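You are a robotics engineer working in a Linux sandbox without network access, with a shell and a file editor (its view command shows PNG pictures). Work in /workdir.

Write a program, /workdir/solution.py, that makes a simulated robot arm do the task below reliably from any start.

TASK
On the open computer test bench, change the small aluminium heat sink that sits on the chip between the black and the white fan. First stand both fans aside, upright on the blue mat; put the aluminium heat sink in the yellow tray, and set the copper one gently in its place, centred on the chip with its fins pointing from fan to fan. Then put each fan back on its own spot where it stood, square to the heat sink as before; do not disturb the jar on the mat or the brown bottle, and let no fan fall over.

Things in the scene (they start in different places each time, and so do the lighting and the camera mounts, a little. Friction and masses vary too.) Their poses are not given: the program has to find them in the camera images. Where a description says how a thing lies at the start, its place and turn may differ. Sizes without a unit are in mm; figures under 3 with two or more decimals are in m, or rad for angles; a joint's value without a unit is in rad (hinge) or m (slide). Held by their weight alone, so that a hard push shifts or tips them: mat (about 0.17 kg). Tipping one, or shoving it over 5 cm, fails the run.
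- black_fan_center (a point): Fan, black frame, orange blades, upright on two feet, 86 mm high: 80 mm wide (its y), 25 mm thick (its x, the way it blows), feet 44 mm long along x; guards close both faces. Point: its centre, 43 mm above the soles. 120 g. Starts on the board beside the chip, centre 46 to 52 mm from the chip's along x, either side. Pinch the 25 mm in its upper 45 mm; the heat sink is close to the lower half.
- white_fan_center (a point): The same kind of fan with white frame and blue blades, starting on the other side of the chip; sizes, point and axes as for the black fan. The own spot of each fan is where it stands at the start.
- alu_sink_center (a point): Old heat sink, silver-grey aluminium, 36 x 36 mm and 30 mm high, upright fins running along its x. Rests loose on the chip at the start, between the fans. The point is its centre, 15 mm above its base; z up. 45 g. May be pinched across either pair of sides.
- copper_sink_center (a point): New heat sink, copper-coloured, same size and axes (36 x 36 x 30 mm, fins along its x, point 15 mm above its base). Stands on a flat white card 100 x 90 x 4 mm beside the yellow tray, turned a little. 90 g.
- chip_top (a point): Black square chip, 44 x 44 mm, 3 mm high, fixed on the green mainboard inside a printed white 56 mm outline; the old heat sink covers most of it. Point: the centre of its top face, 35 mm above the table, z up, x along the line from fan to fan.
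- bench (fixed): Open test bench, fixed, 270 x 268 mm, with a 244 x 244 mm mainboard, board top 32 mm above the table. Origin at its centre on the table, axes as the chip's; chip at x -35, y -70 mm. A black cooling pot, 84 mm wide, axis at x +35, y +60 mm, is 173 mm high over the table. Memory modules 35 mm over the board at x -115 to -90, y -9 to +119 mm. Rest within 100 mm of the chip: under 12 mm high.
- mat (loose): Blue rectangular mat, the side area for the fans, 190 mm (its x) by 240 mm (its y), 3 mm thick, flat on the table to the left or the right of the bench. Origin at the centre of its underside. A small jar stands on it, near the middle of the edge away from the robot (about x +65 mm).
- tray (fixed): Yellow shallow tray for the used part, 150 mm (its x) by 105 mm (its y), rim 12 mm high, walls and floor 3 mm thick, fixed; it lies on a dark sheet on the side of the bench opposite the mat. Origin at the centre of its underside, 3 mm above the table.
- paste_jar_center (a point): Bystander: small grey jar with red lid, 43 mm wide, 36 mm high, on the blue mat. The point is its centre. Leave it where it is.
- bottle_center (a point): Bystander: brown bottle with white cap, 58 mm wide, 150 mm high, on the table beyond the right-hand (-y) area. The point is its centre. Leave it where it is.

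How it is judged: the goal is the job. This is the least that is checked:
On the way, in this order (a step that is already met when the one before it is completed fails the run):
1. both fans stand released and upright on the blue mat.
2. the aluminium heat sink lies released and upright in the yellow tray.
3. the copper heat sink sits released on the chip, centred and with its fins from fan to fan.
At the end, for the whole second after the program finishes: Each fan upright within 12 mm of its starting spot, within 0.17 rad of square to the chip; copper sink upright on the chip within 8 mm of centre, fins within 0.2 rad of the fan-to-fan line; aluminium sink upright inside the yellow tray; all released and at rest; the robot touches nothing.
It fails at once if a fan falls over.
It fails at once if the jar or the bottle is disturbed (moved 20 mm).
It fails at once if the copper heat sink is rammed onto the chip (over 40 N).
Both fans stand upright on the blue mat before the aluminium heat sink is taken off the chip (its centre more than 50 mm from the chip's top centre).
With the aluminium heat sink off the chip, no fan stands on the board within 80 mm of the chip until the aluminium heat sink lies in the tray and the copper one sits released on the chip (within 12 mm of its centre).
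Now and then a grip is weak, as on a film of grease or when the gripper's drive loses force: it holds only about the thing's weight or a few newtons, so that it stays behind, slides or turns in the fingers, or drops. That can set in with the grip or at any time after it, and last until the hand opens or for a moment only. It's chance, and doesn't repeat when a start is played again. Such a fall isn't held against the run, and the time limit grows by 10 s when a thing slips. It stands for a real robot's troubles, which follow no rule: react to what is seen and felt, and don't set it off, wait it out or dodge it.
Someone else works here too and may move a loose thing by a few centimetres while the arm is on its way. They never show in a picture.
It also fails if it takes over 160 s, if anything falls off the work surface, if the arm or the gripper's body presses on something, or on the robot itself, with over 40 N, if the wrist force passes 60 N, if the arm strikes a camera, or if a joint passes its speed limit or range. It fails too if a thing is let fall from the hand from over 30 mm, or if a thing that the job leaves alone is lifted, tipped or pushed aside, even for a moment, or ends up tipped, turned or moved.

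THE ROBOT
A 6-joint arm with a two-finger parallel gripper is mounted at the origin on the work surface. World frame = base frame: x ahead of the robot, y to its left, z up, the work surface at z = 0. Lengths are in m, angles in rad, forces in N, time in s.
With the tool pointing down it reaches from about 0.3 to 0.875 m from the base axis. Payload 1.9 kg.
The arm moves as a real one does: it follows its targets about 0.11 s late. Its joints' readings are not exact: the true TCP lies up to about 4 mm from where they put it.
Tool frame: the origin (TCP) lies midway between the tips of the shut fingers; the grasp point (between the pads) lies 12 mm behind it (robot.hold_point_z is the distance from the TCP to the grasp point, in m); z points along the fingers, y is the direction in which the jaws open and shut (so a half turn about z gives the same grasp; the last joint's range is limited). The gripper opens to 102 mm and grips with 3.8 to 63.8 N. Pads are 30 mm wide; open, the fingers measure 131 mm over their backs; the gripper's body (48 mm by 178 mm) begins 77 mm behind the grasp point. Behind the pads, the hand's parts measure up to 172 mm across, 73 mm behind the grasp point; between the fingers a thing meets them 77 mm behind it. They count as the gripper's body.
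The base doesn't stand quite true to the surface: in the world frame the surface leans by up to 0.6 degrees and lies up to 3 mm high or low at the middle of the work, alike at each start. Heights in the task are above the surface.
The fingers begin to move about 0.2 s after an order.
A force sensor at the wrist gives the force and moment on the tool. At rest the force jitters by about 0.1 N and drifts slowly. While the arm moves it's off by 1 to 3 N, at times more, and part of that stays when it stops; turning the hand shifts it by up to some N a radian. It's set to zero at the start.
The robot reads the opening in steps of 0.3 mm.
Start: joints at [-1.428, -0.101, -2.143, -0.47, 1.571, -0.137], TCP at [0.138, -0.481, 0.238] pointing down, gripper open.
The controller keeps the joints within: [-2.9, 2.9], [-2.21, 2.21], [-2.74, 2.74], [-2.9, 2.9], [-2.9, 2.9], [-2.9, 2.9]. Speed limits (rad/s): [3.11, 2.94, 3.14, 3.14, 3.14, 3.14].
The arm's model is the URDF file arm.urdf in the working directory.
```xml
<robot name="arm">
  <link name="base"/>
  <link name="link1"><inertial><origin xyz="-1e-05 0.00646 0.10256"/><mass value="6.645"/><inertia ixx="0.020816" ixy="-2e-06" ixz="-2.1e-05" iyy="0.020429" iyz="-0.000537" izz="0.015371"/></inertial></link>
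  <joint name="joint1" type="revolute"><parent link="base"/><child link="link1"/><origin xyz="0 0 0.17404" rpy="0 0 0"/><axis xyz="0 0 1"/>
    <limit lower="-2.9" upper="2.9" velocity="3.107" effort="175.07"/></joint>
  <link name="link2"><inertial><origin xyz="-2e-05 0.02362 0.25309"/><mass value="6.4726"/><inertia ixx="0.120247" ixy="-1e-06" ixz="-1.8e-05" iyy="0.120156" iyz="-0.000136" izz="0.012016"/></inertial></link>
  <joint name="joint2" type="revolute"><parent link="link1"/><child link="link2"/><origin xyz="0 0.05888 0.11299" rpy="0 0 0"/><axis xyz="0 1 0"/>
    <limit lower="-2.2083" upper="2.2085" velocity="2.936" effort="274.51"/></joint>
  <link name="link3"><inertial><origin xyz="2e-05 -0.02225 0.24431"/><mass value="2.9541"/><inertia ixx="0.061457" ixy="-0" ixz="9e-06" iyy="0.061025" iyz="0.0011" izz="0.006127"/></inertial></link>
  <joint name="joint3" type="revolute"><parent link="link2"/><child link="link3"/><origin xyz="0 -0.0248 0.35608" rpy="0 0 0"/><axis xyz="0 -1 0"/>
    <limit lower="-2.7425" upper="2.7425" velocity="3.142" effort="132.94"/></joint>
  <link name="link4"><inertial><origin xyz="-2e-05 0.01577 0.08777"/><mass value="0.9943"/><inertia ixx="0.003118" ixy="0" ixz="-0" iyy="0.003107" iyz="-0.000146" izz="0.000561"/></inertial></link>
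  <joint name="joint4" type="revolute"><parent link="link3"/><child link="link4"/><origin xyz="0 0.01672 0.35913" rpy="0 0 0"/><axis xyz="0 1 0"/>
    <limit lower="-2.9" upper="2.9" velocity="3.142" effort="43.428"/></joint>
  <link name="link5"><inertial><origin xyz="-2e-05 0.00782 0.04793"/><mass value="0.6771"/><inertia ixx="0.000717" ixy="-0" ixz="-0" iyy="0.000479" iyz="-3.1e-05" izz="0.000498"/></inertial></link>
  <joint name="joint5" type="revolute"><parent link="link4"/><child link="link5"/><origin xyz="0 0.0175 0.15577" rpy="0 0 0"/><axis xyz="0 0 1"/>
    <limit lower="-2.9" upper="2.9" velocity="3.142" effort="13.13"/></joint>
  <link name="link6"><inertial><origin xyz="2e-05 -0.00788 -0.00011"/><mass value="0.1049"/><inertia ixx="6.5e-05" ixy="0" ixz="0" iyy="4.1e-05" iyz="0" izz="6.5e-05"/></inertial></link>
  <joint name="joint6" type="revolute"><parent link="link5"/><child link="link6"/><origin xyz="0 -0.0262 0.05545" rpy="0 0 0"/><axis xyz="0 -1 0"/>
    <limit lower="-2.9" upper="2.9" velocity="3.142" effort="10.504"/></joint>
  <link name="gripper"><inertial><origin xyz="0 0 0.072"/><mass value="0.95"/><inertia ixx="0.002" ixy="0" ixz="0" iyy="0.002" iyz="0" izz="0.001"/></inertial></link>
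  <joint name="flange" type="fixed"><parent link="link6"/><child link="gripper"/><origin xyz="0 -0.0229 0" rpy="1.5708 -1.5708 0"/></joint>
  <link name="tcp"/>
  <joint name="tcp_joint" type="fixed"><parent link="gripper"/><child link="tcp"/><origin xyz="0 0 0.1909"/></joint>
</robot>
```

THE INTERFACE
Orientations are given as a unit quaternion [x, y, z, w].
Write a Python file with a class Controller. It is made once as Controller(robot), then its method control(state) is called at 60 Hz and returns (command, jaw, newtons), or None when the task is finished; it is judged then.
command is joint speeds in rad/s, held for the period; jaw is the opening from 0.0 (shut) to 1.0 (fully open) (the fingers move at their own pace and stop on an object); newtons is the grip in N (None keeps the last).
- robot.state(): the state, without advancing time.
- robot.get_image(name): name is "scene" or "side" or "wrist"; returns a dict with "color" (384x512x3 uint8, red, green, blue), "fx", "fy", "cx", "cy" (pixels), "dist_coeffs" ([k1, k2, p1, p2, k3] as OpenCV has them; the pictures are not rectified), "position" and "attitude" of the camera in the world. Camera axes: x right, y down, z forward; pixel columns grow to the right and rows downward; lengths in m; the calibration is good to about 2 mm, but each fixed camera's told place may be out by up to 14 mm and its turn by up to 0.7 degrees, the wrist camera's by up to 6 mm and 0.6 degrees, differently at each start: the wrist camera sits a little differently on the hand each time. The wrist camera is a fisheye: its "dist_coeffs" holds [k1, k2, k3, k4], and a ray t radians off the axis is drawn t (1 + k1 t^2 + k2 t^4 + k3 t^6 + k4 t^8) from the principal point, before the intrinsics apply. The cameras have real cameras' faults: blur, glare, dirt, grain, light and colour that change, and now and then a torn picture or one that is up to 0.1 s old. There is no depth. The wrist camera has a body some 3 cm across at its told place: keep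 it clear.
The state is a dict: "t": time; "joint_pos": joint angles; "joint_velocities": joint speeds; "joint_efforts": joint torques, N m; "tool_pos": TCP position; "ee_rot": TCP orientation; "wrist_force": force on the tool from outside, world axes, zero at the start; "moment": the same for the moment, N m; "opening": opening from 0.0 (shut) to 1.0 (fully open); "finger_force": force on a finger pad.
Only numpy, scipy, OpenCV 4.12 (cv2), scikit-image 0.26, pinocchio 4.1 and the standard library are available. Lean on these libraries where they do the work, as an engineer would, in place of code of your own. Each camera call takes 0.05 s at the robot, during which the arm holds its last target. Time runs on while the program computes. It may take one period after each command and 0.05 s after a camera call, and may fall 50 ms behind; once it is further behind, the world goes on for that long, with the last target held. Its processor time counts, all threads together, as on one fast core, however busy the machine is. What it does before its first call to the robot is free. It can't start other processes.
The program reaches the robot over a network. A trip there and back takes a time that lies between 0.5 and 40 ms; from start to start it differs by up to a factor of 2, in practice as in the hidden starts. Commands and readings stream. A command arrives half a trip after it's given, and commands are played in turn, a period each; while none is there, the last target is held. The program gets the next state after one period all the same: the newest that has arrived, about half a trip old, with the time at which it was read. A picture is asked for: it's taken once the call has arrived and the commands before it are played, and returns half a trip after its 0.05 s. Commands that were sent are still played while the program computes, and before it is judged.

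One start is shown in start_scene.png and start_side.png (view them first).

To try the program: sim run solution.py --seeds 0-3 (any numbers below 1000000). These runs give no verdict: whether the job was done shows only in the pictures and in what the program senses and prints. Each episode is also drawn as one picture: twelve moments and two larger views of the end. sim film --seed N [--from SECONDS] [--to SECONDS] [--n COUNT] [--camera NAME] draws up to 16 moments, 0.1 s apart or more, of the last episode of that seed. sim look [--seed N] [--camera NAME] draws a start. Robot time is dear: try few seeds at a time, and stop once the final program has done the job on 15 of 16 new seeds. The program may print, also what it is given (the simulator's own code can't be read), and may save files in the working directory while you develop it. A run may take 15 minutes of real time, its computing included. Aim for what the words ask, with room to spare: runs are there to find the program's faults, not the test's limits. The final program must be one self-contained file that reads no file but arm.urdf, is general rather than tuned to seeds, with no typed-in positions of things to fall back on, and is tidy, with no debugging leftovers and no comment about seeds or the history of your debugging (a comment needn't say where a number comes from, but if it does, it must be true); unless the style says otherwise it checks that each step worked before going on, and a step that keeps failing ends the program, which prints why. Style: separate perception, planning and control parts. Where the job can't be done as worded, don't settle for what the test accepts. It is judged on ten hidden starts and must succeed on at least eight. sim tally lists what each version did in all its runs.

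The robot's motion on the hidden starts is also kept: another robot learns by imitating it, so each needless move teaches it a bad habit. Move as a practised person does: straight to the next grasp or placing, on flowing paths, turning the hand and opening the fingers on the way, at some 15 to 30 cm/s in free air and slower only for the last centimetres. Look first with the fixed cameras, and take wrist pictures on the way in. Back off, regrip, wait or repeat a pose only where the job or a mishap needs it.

View /workdir/start_scene.png

View /workdir/start_side.png

```bash
cd /workdir; ls -la; cat arm.urdf | head -50; sim --help; nproc; python -c "import cv2,sys;print(cv2.__version__,sys.version)"; pip list 2>/dev/null
```

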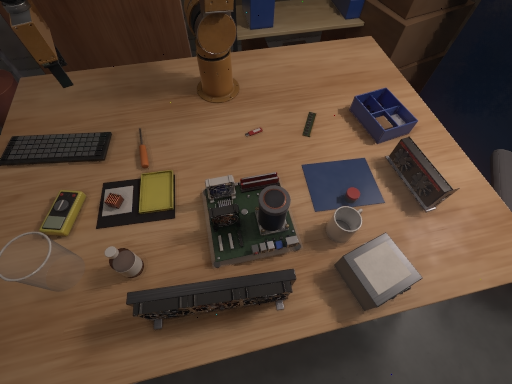

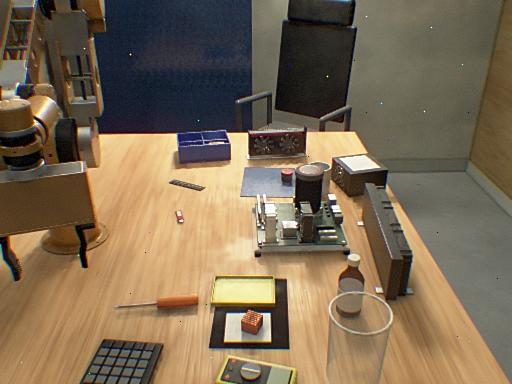

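```text
total 532
drwxr-xr-x  3 agent agent   4096 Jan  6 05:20 .
drwxr-xr-x 23 root  root    4096 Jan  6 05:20 ..
-rw-r--r--  1 agent agent   3054 Jan  1  1970 arm.urdf
drwxr-xr-x  2 agent agent   4096 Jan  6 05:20 pics
-rw-r--r--  1 agent agent 197535 Jan  1  1970 start_scene.png
-rw-r--r--  1 agent agent 324606 Jan  1  1970 start_side.png
<robot name="arm">
  <link name="base"/>
  <link name="link1"><inertial><origin xyz="-1e-05 0.00646 0.10256"/><mass value="6.645"/><inertia ixx="0.020816" ixy="-2e-06" ixz="-2.1e-05" iyy="0.020429" iyz="-0.000537" izz="0.015371"/></inertial></link>
  <joint name="joint1" type="revolute"><parent link="base"/><child link="link1"/><origin xyz="0 0 0.17404" rpy="0 0 0"/><axis xyz="0 0 1"/>
    <limit lower="-2.9" upper="2.9" velocity="3.107" effort="175.07"/></joint>
  <link name="link2"><inertial><origin xyz="-2e-05 0.02362 0.25309"/><mass value="6.4726"/><inertia ixx="0.120247" ixy="-1e-06" ixz="-1.8e-05" iyy="0.120156" iyz="-0.000136" izz="0.012016"/></inertial></link>
  <joint name="joint2" type="revolute"><parent link="link1"/><child link="link2"/><origin xyz="0 0.05888 0.11299" rpy="0 0 0"/><axis xyz="0 1 0"/>
    <limit lower="-2.2083" upper="2.2085" velocity="2.936" effort="274.51"/></joint>
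  <link name="link3"><inertial><origin xyz="2e-05 -0.02225 0.24431"/><mass value="2.9541"/><inertia ixx="0.061457" ixy="-0" ixz="9e-06" iyy="0.061025" iyz="0.0011" izz="0.006127"/></inertial></link>
  <joint name="joint3" type="revolute"><parent link="link2"/><child link="link3"/><origin xyz="0 -0.0248 0.35608" rpy="0 0 0"/><axis xyz="0 -1 0"/>
    <limit lower="-2.7425" upper="2.7425" velocity="3.142" effort="132.94"/></joint>
  <link name="link4"><inertial><origin xyz="-2e-05 0.01577 0.08777"/><mass value="0.9943"/><inertia ixx="0.003118" ixy="0" ixz="-0" iyy="0.003107" iyz="-0.000146" izz="0.000561"/></inertial></link>
  <joint name="joint4" type="revolute"><parent link="link3"/><child link="link4"/><origin xyz="0 0.01672 0.35913" rpy="0 0 0"/><axis xyz="0 1 0"/>
    <limit lower="-2.9" upper="2.9" velocity="3.142" effort="43.428"/></joint>
  <link name="link5"><inertial><origin xyz="-2e-05 0.00782 0.04793"/><mass value="0.6771"/><inertia ixx="0.000717" ixy="-0" ixz="-0" iyy="0.000479" iyz="-3.1e-05" izz="0.000498"/></inertial></link>
  <joint name="joint5" type="revolute"><parent link="link4"/><child link="link5"/><origin xyz="0 0.0175 0.15577" rpy="0 0 0"/><axis xyz="0 0 1"/>
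    <limit lower="-2.9" upper="2.9" velocity="3.142" effort="13.13"/></joint>
  <link name="link6"><inertial><origin xyz="2e-05 -0.00788 -0.00011"/><mass value="0.1049"/><inertia ixx="6.5e-05" ixy="0" ixz="0" iyy="4.1e-05" iyz="0" izz="6.5e-05"/></inertial></link>
  <joint name="joint6" type="revolute"><parent link="link5"/><child link="link6"/><origin xyz="0 -0.0262 0.05545" rpy="0 0 0"/><axis xyz="0 -1 0"/>
    <limit lower="-2.9" upper="2.9" velocity="3.142" effort="10.504"/></joint>
  <link name="gripper"><inertial><origin xyz="0 0 0.072"/><mass value="0.95"/><inertia ixx="0.002" ixy="0" ixz="0" iyy="0.002" iyz="0" izz="0.001"/></inertial></link>
  <joint name="flange" type="fixed"><parent link="link6"/><child link="gripper"/><origin xyz="0 -0.0229 0" rpy="1.5708 -1.5708 0"/></joint>
  <link name="tcp"/>
  <joint name="tcp_joint" type="fixed"><parent link="gripper"/><child link="tcp"/><origin xyz="0 0 0.1909"/></joint>
</robot>usage: sim [-h] {run,look,film,tally} ...

positional arguments:
  {run,look,film,tally}

options:
  -h, --help            show this help message and exit
4
4.12.0 3.13.15 (main, Aug  5 2026, 12:25:43) [GCC 15.3.0]
```

```bash
cd /workdir; sim run --help; sim look --help; sim film --help; sim tally --help; ls pics; sim look --seed 1; sim look --seed 2 --camera wrist
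```

```text
usage: sim run [-h] [--seeds SEEDS] [--film] program

positional arguments:
  program

options:
  -h, --help     show this help message and exit
  --seeds SEEDS
  --film
usage: sim look [-h] [--seed SEED] [--camera CAMERA]

options:
  -h, --help       show this help message and exit
  --seed SEED
  --camera CAMERA
usage: sim film [-h] [--seed SEED] [--from START] [--to STOP] [--n N]
                [--camera CAMERA]

options:
  -h, --help       show this help message and exit
  --seed SEED
  --from START
  --to STOP
  --n N
  --camera CAMERA
usage: sim tally [-h] [program]

positional arguments:
  program

options:
  -h, --help  show this help message and exit
picture: /workdir/pics/look_1.png
picture: /workdir/pics/look_2.png
```

View /workdir/pics/look_1.png

View /workdir/pics/look_2.png

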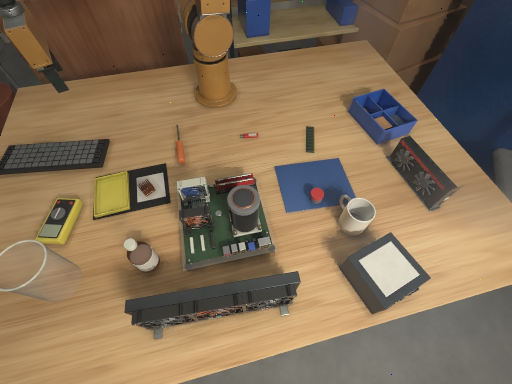

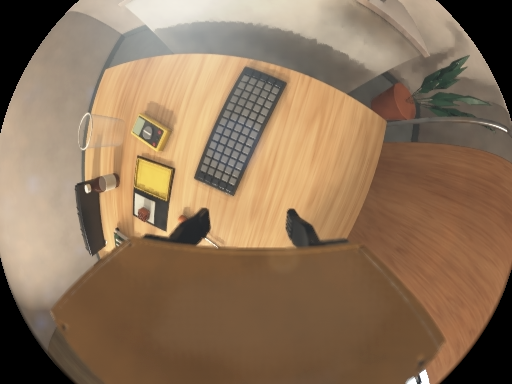

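```bash
cd /workdir; mkdir -p dev data; cat > dev/snap.py <<'E'
import pickle, time, os, numpy as np
class Controller:
    def __init__(s, robot):
        s.r=robot
        print([a for a in dir(robot) if not a.startswith('_')], robot.hold_point_z)
    def control(s, st):
        d={'state':st}
        for n in ('scene','side','wrist'):
            d[n]=[s.r.get_image(n) for _ in range(3)]
        print(st)
        for n in ('scene','side','wrist'):
            print(n,{k:v for k,v in d[n][0].items() if k!='color'})
        i=0
        while os.path.exists(f'/workdir/data/snap_{i}.pkl'): i+=1
        pickle.dump(d,open(f'/workdir/data/snap_{i}.pkl','wb'))
        print('saved',i)
        return None
E
time sim run dev/snap.py --seeds 0-1; ls data pics
```

```text
seed 0: ran (1.82 s)
  peaks (forces smoothed over 0.04 s; joint_speed as a share of its limit): {'wrist_N': 0.02, 'joint_speed': 0.0}
  printed:
    ['MotionError', 'get_image', 'hold_point_z', 'state'] 0.0115
    {'t': 0.0, 'joint_pos': array([-1.42800555, -0.10090221, -2.14261837, -0.46979041,  1.57080113,
           -0.13701757]), 'joint_velocities': array([ 0.00087163, -0.00065811, -0.00185394, -0.00101828, -0.00127386,
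            0.00038524]), 'joint_efforts': array([-1.44285967e-02, -1.56940336e+01,  2.10467374e+01, -4.52021035e+00,
           -8.59845165e-03,  1.09893008e-02]), 'tool_pos': array([ 0.13806455, -0.48036101,  0.23812096]), 'ee_rot': array([ 7.98802558e-01, -6.01593014e-01, -3.98771729e-04, -3.99859902e-04]), 'wrist_force': array([0., 0., 0.]), 'moment': array([-6.48217884e-05, -9.12063272e-04,  5.51716558e-04]), 'finger_force': 0.0, 'opening': 0.9996861514319341}
    scene {'fx': 264.21333333333337, 'fy': 264.21333333333337, 'cx': 255.5, 'cy': 191.5, 'dist_coeffs': array([-0.0033,  0.0014,  0.    ,  0.    ,  0.    ]), 'position': array([ 0.98772085, -0.05474786,  0.78327932]), 'attitude': array([ 0.73949673,  0.61859928, -0.16743063, -0.20602548])}
    side {'fx': 482.77333333333337, 'fy': 482.77333333333337, 'cx': 269.9, 'cy': 203.55333333333334, 'dist_coeffs': array([-0.0103,  0.    ,  0.    ,  0.    ,  0.    ]), 'position': array([ 0.47981725, -1.23034796,  0.73034386]), 'attitude': array([ 0.8557055 , -0.03287986,  0.02391976, -0.51586321])}
    wrist {'fx': 143.57333333333332, 'fy': 143.57333333333332, 'cx': 256.57733333333334, 'cy': 194.46, 'dist_coeffs': array([ 0.07226, -0.02821,  0.00291, -0.0004 ]), 'position': array([ 0.14476985, -0.55666591,  0.40936343]), 'attitude': array([-0.13876253,  0.98164142,  0.12955747, -0.01843777])}
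    saved 1
seed 1: ran (1.87 s)
  peaks (forces smoothed over 0.04 s; joint_speed as a share of its limit): {'wrist_N': 0.02, 'joint_speed': 0.0}
  printed:
    ['MotionError', 'get_image', 'hold_point_z', 'state'] 0.0115
    {'t': 0.0, 'joint_pos': array([-1.42799726, -0.10089461, -2.14262993, -0.46979866,  1.57080347,
           -0.13699565]), 'joint_velocities': array([-0.00027114,  0.00014747, -0.00161021, -0.00039928,  0.00190613,
            0.00182716]), 'joint_efforts': array([-8.41899737e-03, -1.57303736e+01,  2.10604534e+01, -4.51609480e+00,
            2.20251291e-02,  2.57111756e-02]), 'tool_pos': array([ 0.13806865, -0.48035677,  0.2381128 ]), 'ee_rot': array([ 7.98798453e-01, -6.01598459e-01, -4.01819306e-04, -4.04528842e-04]), 'wrist_force': array([0., 0., 0.]), 'moment': array([0.01057133, 0.00704715, 0.00398339]), 'finger_force': 0.0, 'opening': 0.9996861514319341}
    scene {'fx': 264.21333333333337, 'fy': 264.21333333333337, 'cx': 255.5, 'cy': 191.5, 'dist_coeffs': array([-0.0033,  0.0014,  0.    ,  0.    ,  0.    ]), 'position': array([ 0.99416557, -0.07393172,  0.73731379]), 'attitude': array([ 0.75602074,  0.5927159 , -0.167718  , -0.22133949])}
    side {'fx': 482.77333333333337, 'fy': 482.77333333333337, 'cx': 269.9, 'cy': 203.55333333333334, 'dist_coeffs': array([-0.0103,  0.    ,  0.    ,  0.    ,  0.    ]), 'position': array([ 0.47954355, -1.21681496,  0.7456912 ]), 'attitude': array([ 0.85902508, -0.04944034,  0.01596531, -0.50929036])}
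    wrist {'fx': 143.57333333333332, 'fy': 143.57333333333332, 'cx': 256.57733333333334, 'cy': 194.46, 'dist_coeffs': array([ 0.07226, -0.02821,  0.00291, -0.0004 ]), 'position': array([ 0.14476728, -0.55666652,  0.40935932]), 'attitude': array([-0.13876248,  0.98164147,  0.12955713, -0.01843773])}
    saved 0
2 run
data:
snap_0.pkl
snap_1.pkl

pics:
look_1.png
look_2.png

real	0m4.494s
user	0m0.016s
sys	0m0.008s
```

```bash
cd /workdir; rm data/*; cat > dev/snap.py <<'E'
import pickle, time, os, numpy as np
class Controller:
    def __init__(s, robot):
        s.r=robot
    def control(s, st):
        d={'state':st}
        for n in ('scene','side','wrist'):
            d[n]=[s.r.get_image(n) for _ in range(2)]
        k='%06d'%(int(abs(d['scene'][0]['position']).sum()*1e7)%1000000)
        pickle.dump(d,open(f'/workdir/data/snap_k{k}.pkl','wb'))
        print('KEY',k)
        return None
E
cat > dev/ren.py <<'E'
import sys,re,os,glob
seed=None
for l in sys.stdin:
    print(l,end='')
    m=re.match(r'seed (\d+):',l)
    if m: seed=m.group(1)
    m=re.search(r'KEY (\d+)',l)
    if m:
        for f in glob.glob(f'/workdir/data/*_k{m.group(1)}*'): os.rename(f,f.replace('k'+m.group(1),seed))
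E
sim run dev/snap.py --seeds 0-23 | python dev/ren.py | grep -c KEY; ls data
cat > dev/mont.py <<'E'
import pickle,cv2,numpy as np,sys
for cam in ('scene','side'):
  for b in range(2):
    ims=[pickle.load(open(f'data/snap_{i}.pkl','rb'))[cam][0]['color'] for i in range(b*12,b*12+12)]
    cv2.imwrite(f'pics/m_{cam}{b}.png',np.vstack([np.hstack(ims[i*4:i*4+4]) for i in range(3)])[...,::-1])
E
python dev/mont.py
```

View /workdir/pics/m_scene0.png

View /workdir/pics/m_side0.png

```text
24
snap_0.pkl
snap_1.pkl
snap_10.pkl
snap_11.pkl
snap_12.pkl
snap_13.pkl
snap_14.pkl
snap_15.pkl
snap_16.pkl
snap_17.pkl
snap_18.pkl
snap_19.pkl
snap_2.pkl
snap_20.pkl
snap_21.pkl
snap_22.pkl
snap_23.pkl
snap_3.pkl
snap_4.pkl
snap_5.pkl
snap_6.pkl
snap_7.pkl
snap_8.pkl
snap_9.pkl
```

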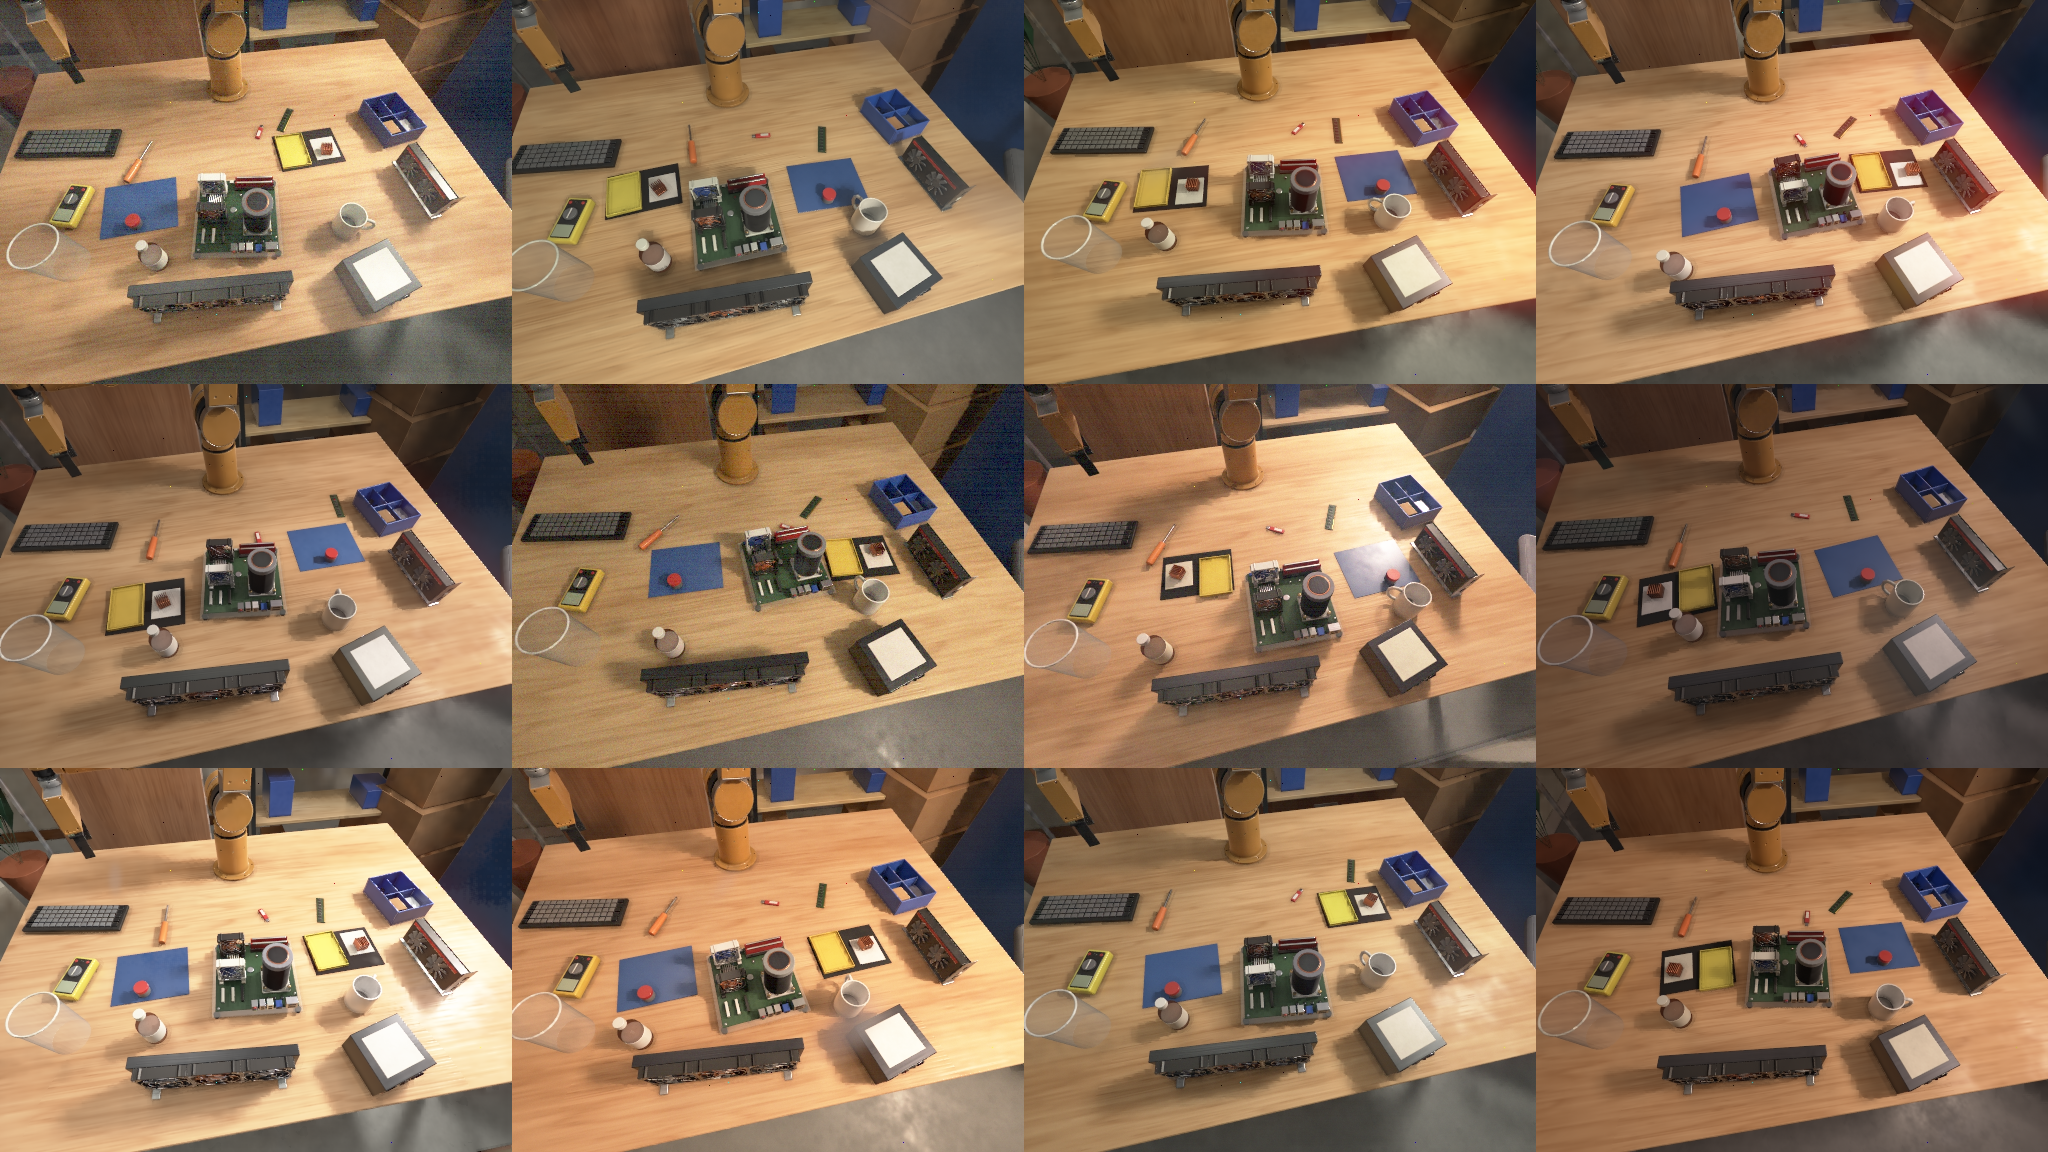

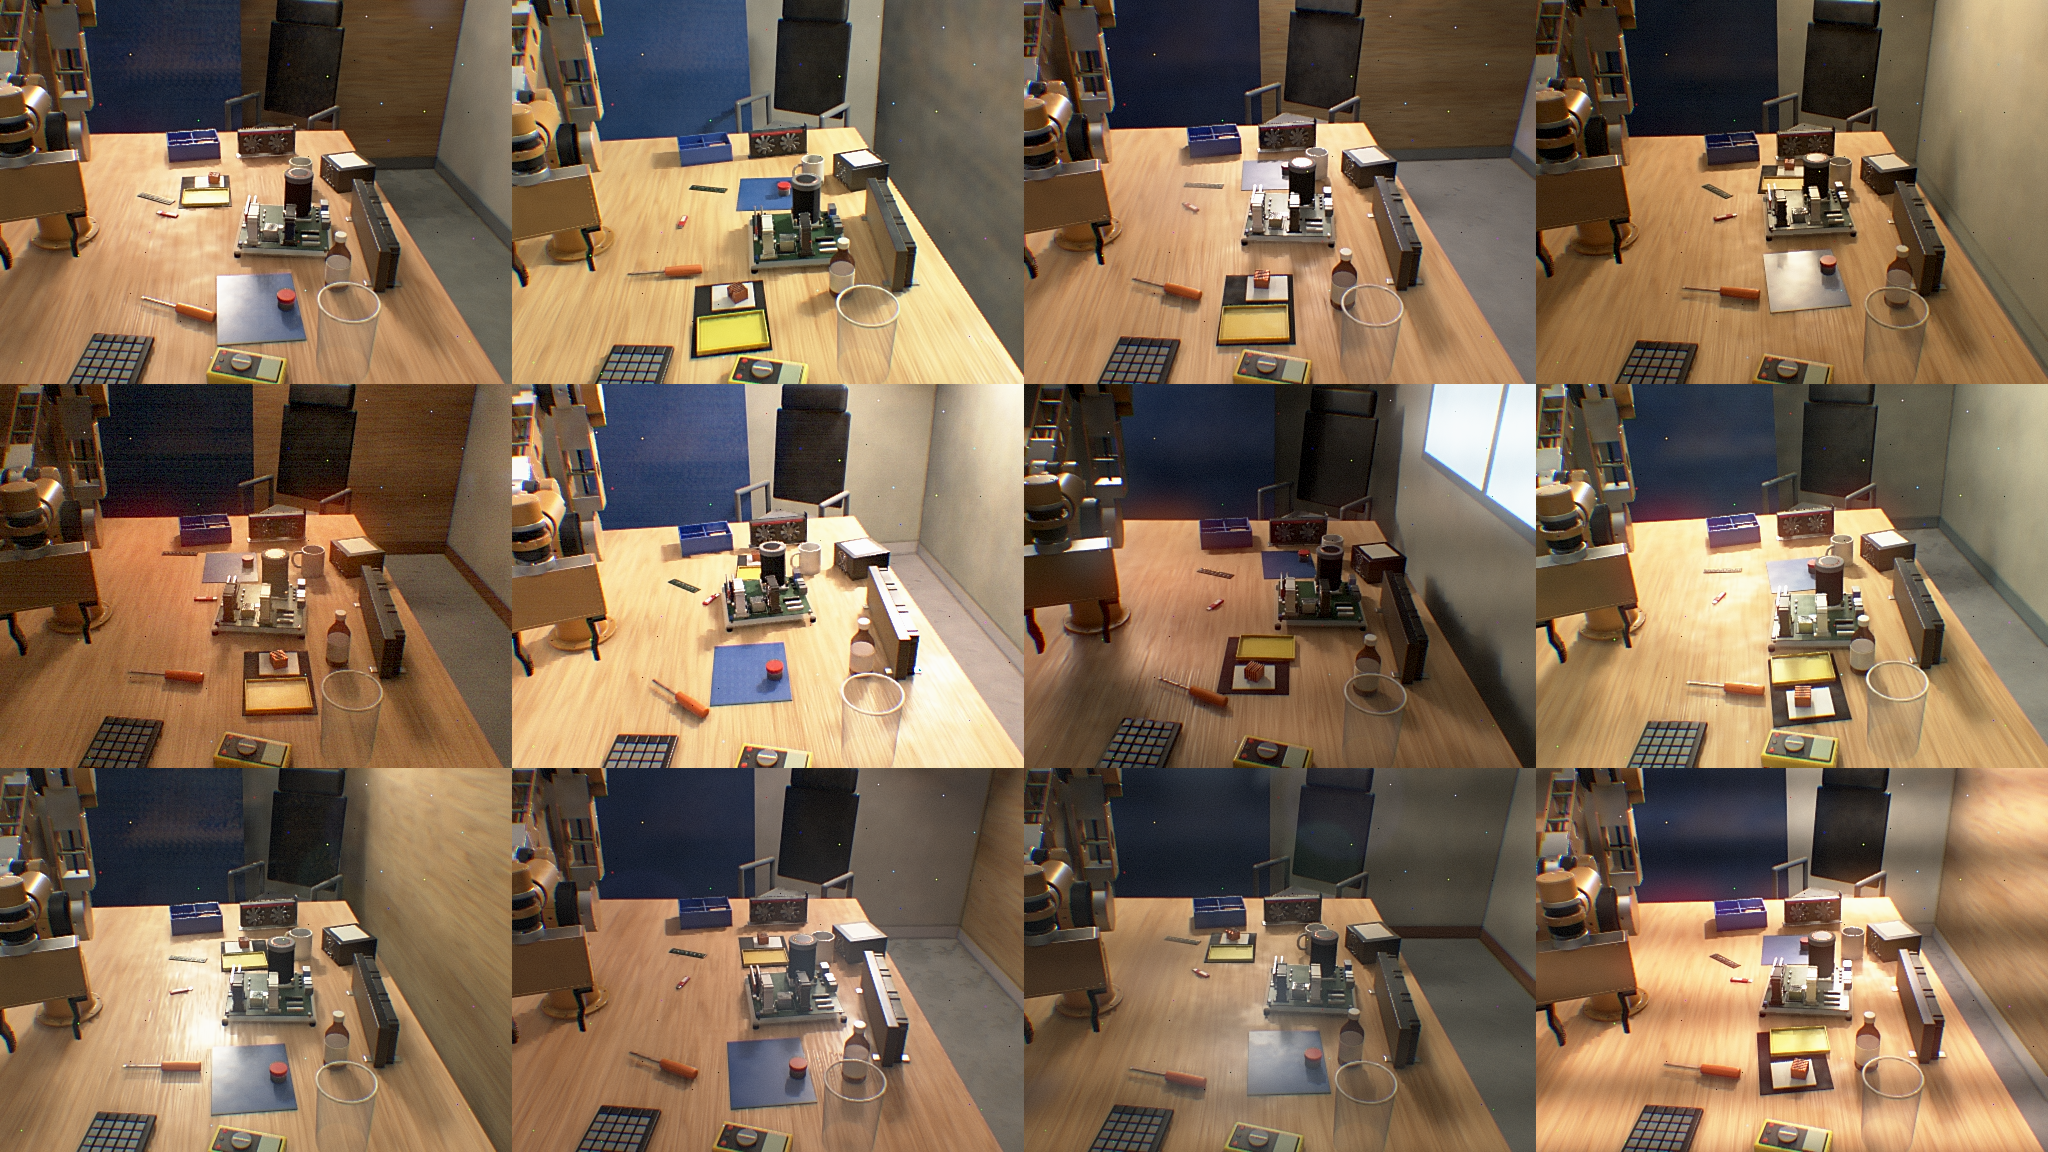

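```bash
cd /workdir; cat > dev/util.py <<'E'
import pickle,cv2,numpy as np
from scipy.spatial.transform import Rotation as Rot
def load(i): return pickle.load(open(f'/workdir/data/snap_{i}.pkl','rb'))
def proj(im,P,fish=False):
    R=Rot.from_quat(im['attitude']).as_matrix(); p=(P-im['position'])@R
    k=im['dist_coeffs']
    if len(k)==4:
        r=np.hypot(p[...,0],p[...,1])+1e-12; t=np.arctan2(r,p[...,2]); t2=t*t
        s=t*(1+t2*(k[0]+t2*(k[1]+t2*(k[2]+t2*k[3]))))/r
    else:
        r2=(p[...,0]**2+p[...,1]**2)/p[...,2]**2; s=(1+r2*(k[0]+r2*(k[1]+r2*k[4])))/p[...,2]
    return np.stack([im['fx']*s*p[...,0]+im['cx'],im['fy']*s*p[...,1]+im['cy']],-1)
def ortho(im,x0,x1,y0,y1,z,res):
    X,Y=np.meshgrid(np.arange(x0,x1,res),np.arange(y0,y1,res),indexing='ij')
    uv=proj(im,np.stack([X,Y,np.full_like(X,z)],-1)).astype(np.float32)
    return cv2.remap(im['color'],uv[...,0],uv[...,1],cv2.INTER_CUBIC)
E
cat > dev/o.py <<'E'
from util import *
ims=[]
for i in range(24):
    o=ortho(load(i)['scene'][0],.2,.9,-.65,.65,0,.0025)
    for x in range(0,280,40): o[x,::4]=255
    for y in range(20,520,40): o[::4,y]=255
    ims.append(o[:280,:520])
cv2.imwrite('/workdir/pics/o.png',np.vstack([np.hstack(ims[i*4:i*4+4]) for i in range(6)])[...,::-1])
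ims=[]
for i in (0,1,2,3):
    d=load(i)
    ims.append(np.hstack([cv2.resize(d['scene'][0]['color'][140:280,160:340],None,fx=4,fy=4,interpolation=cv2.INTER_CUBIC),cv2.resize(d['side'][0]['color'][150:290,200:380],None,fx=4,fy=4,interpolation=cv2.INTER_CUBIC)]))
cv2.imwrite('/workdir/pics/z.png',np.vstack(ims[:3])[...,::-1])
E
python dev/o.py
```

View /workdir/pics/o.png

View /workdir/pics/z.png

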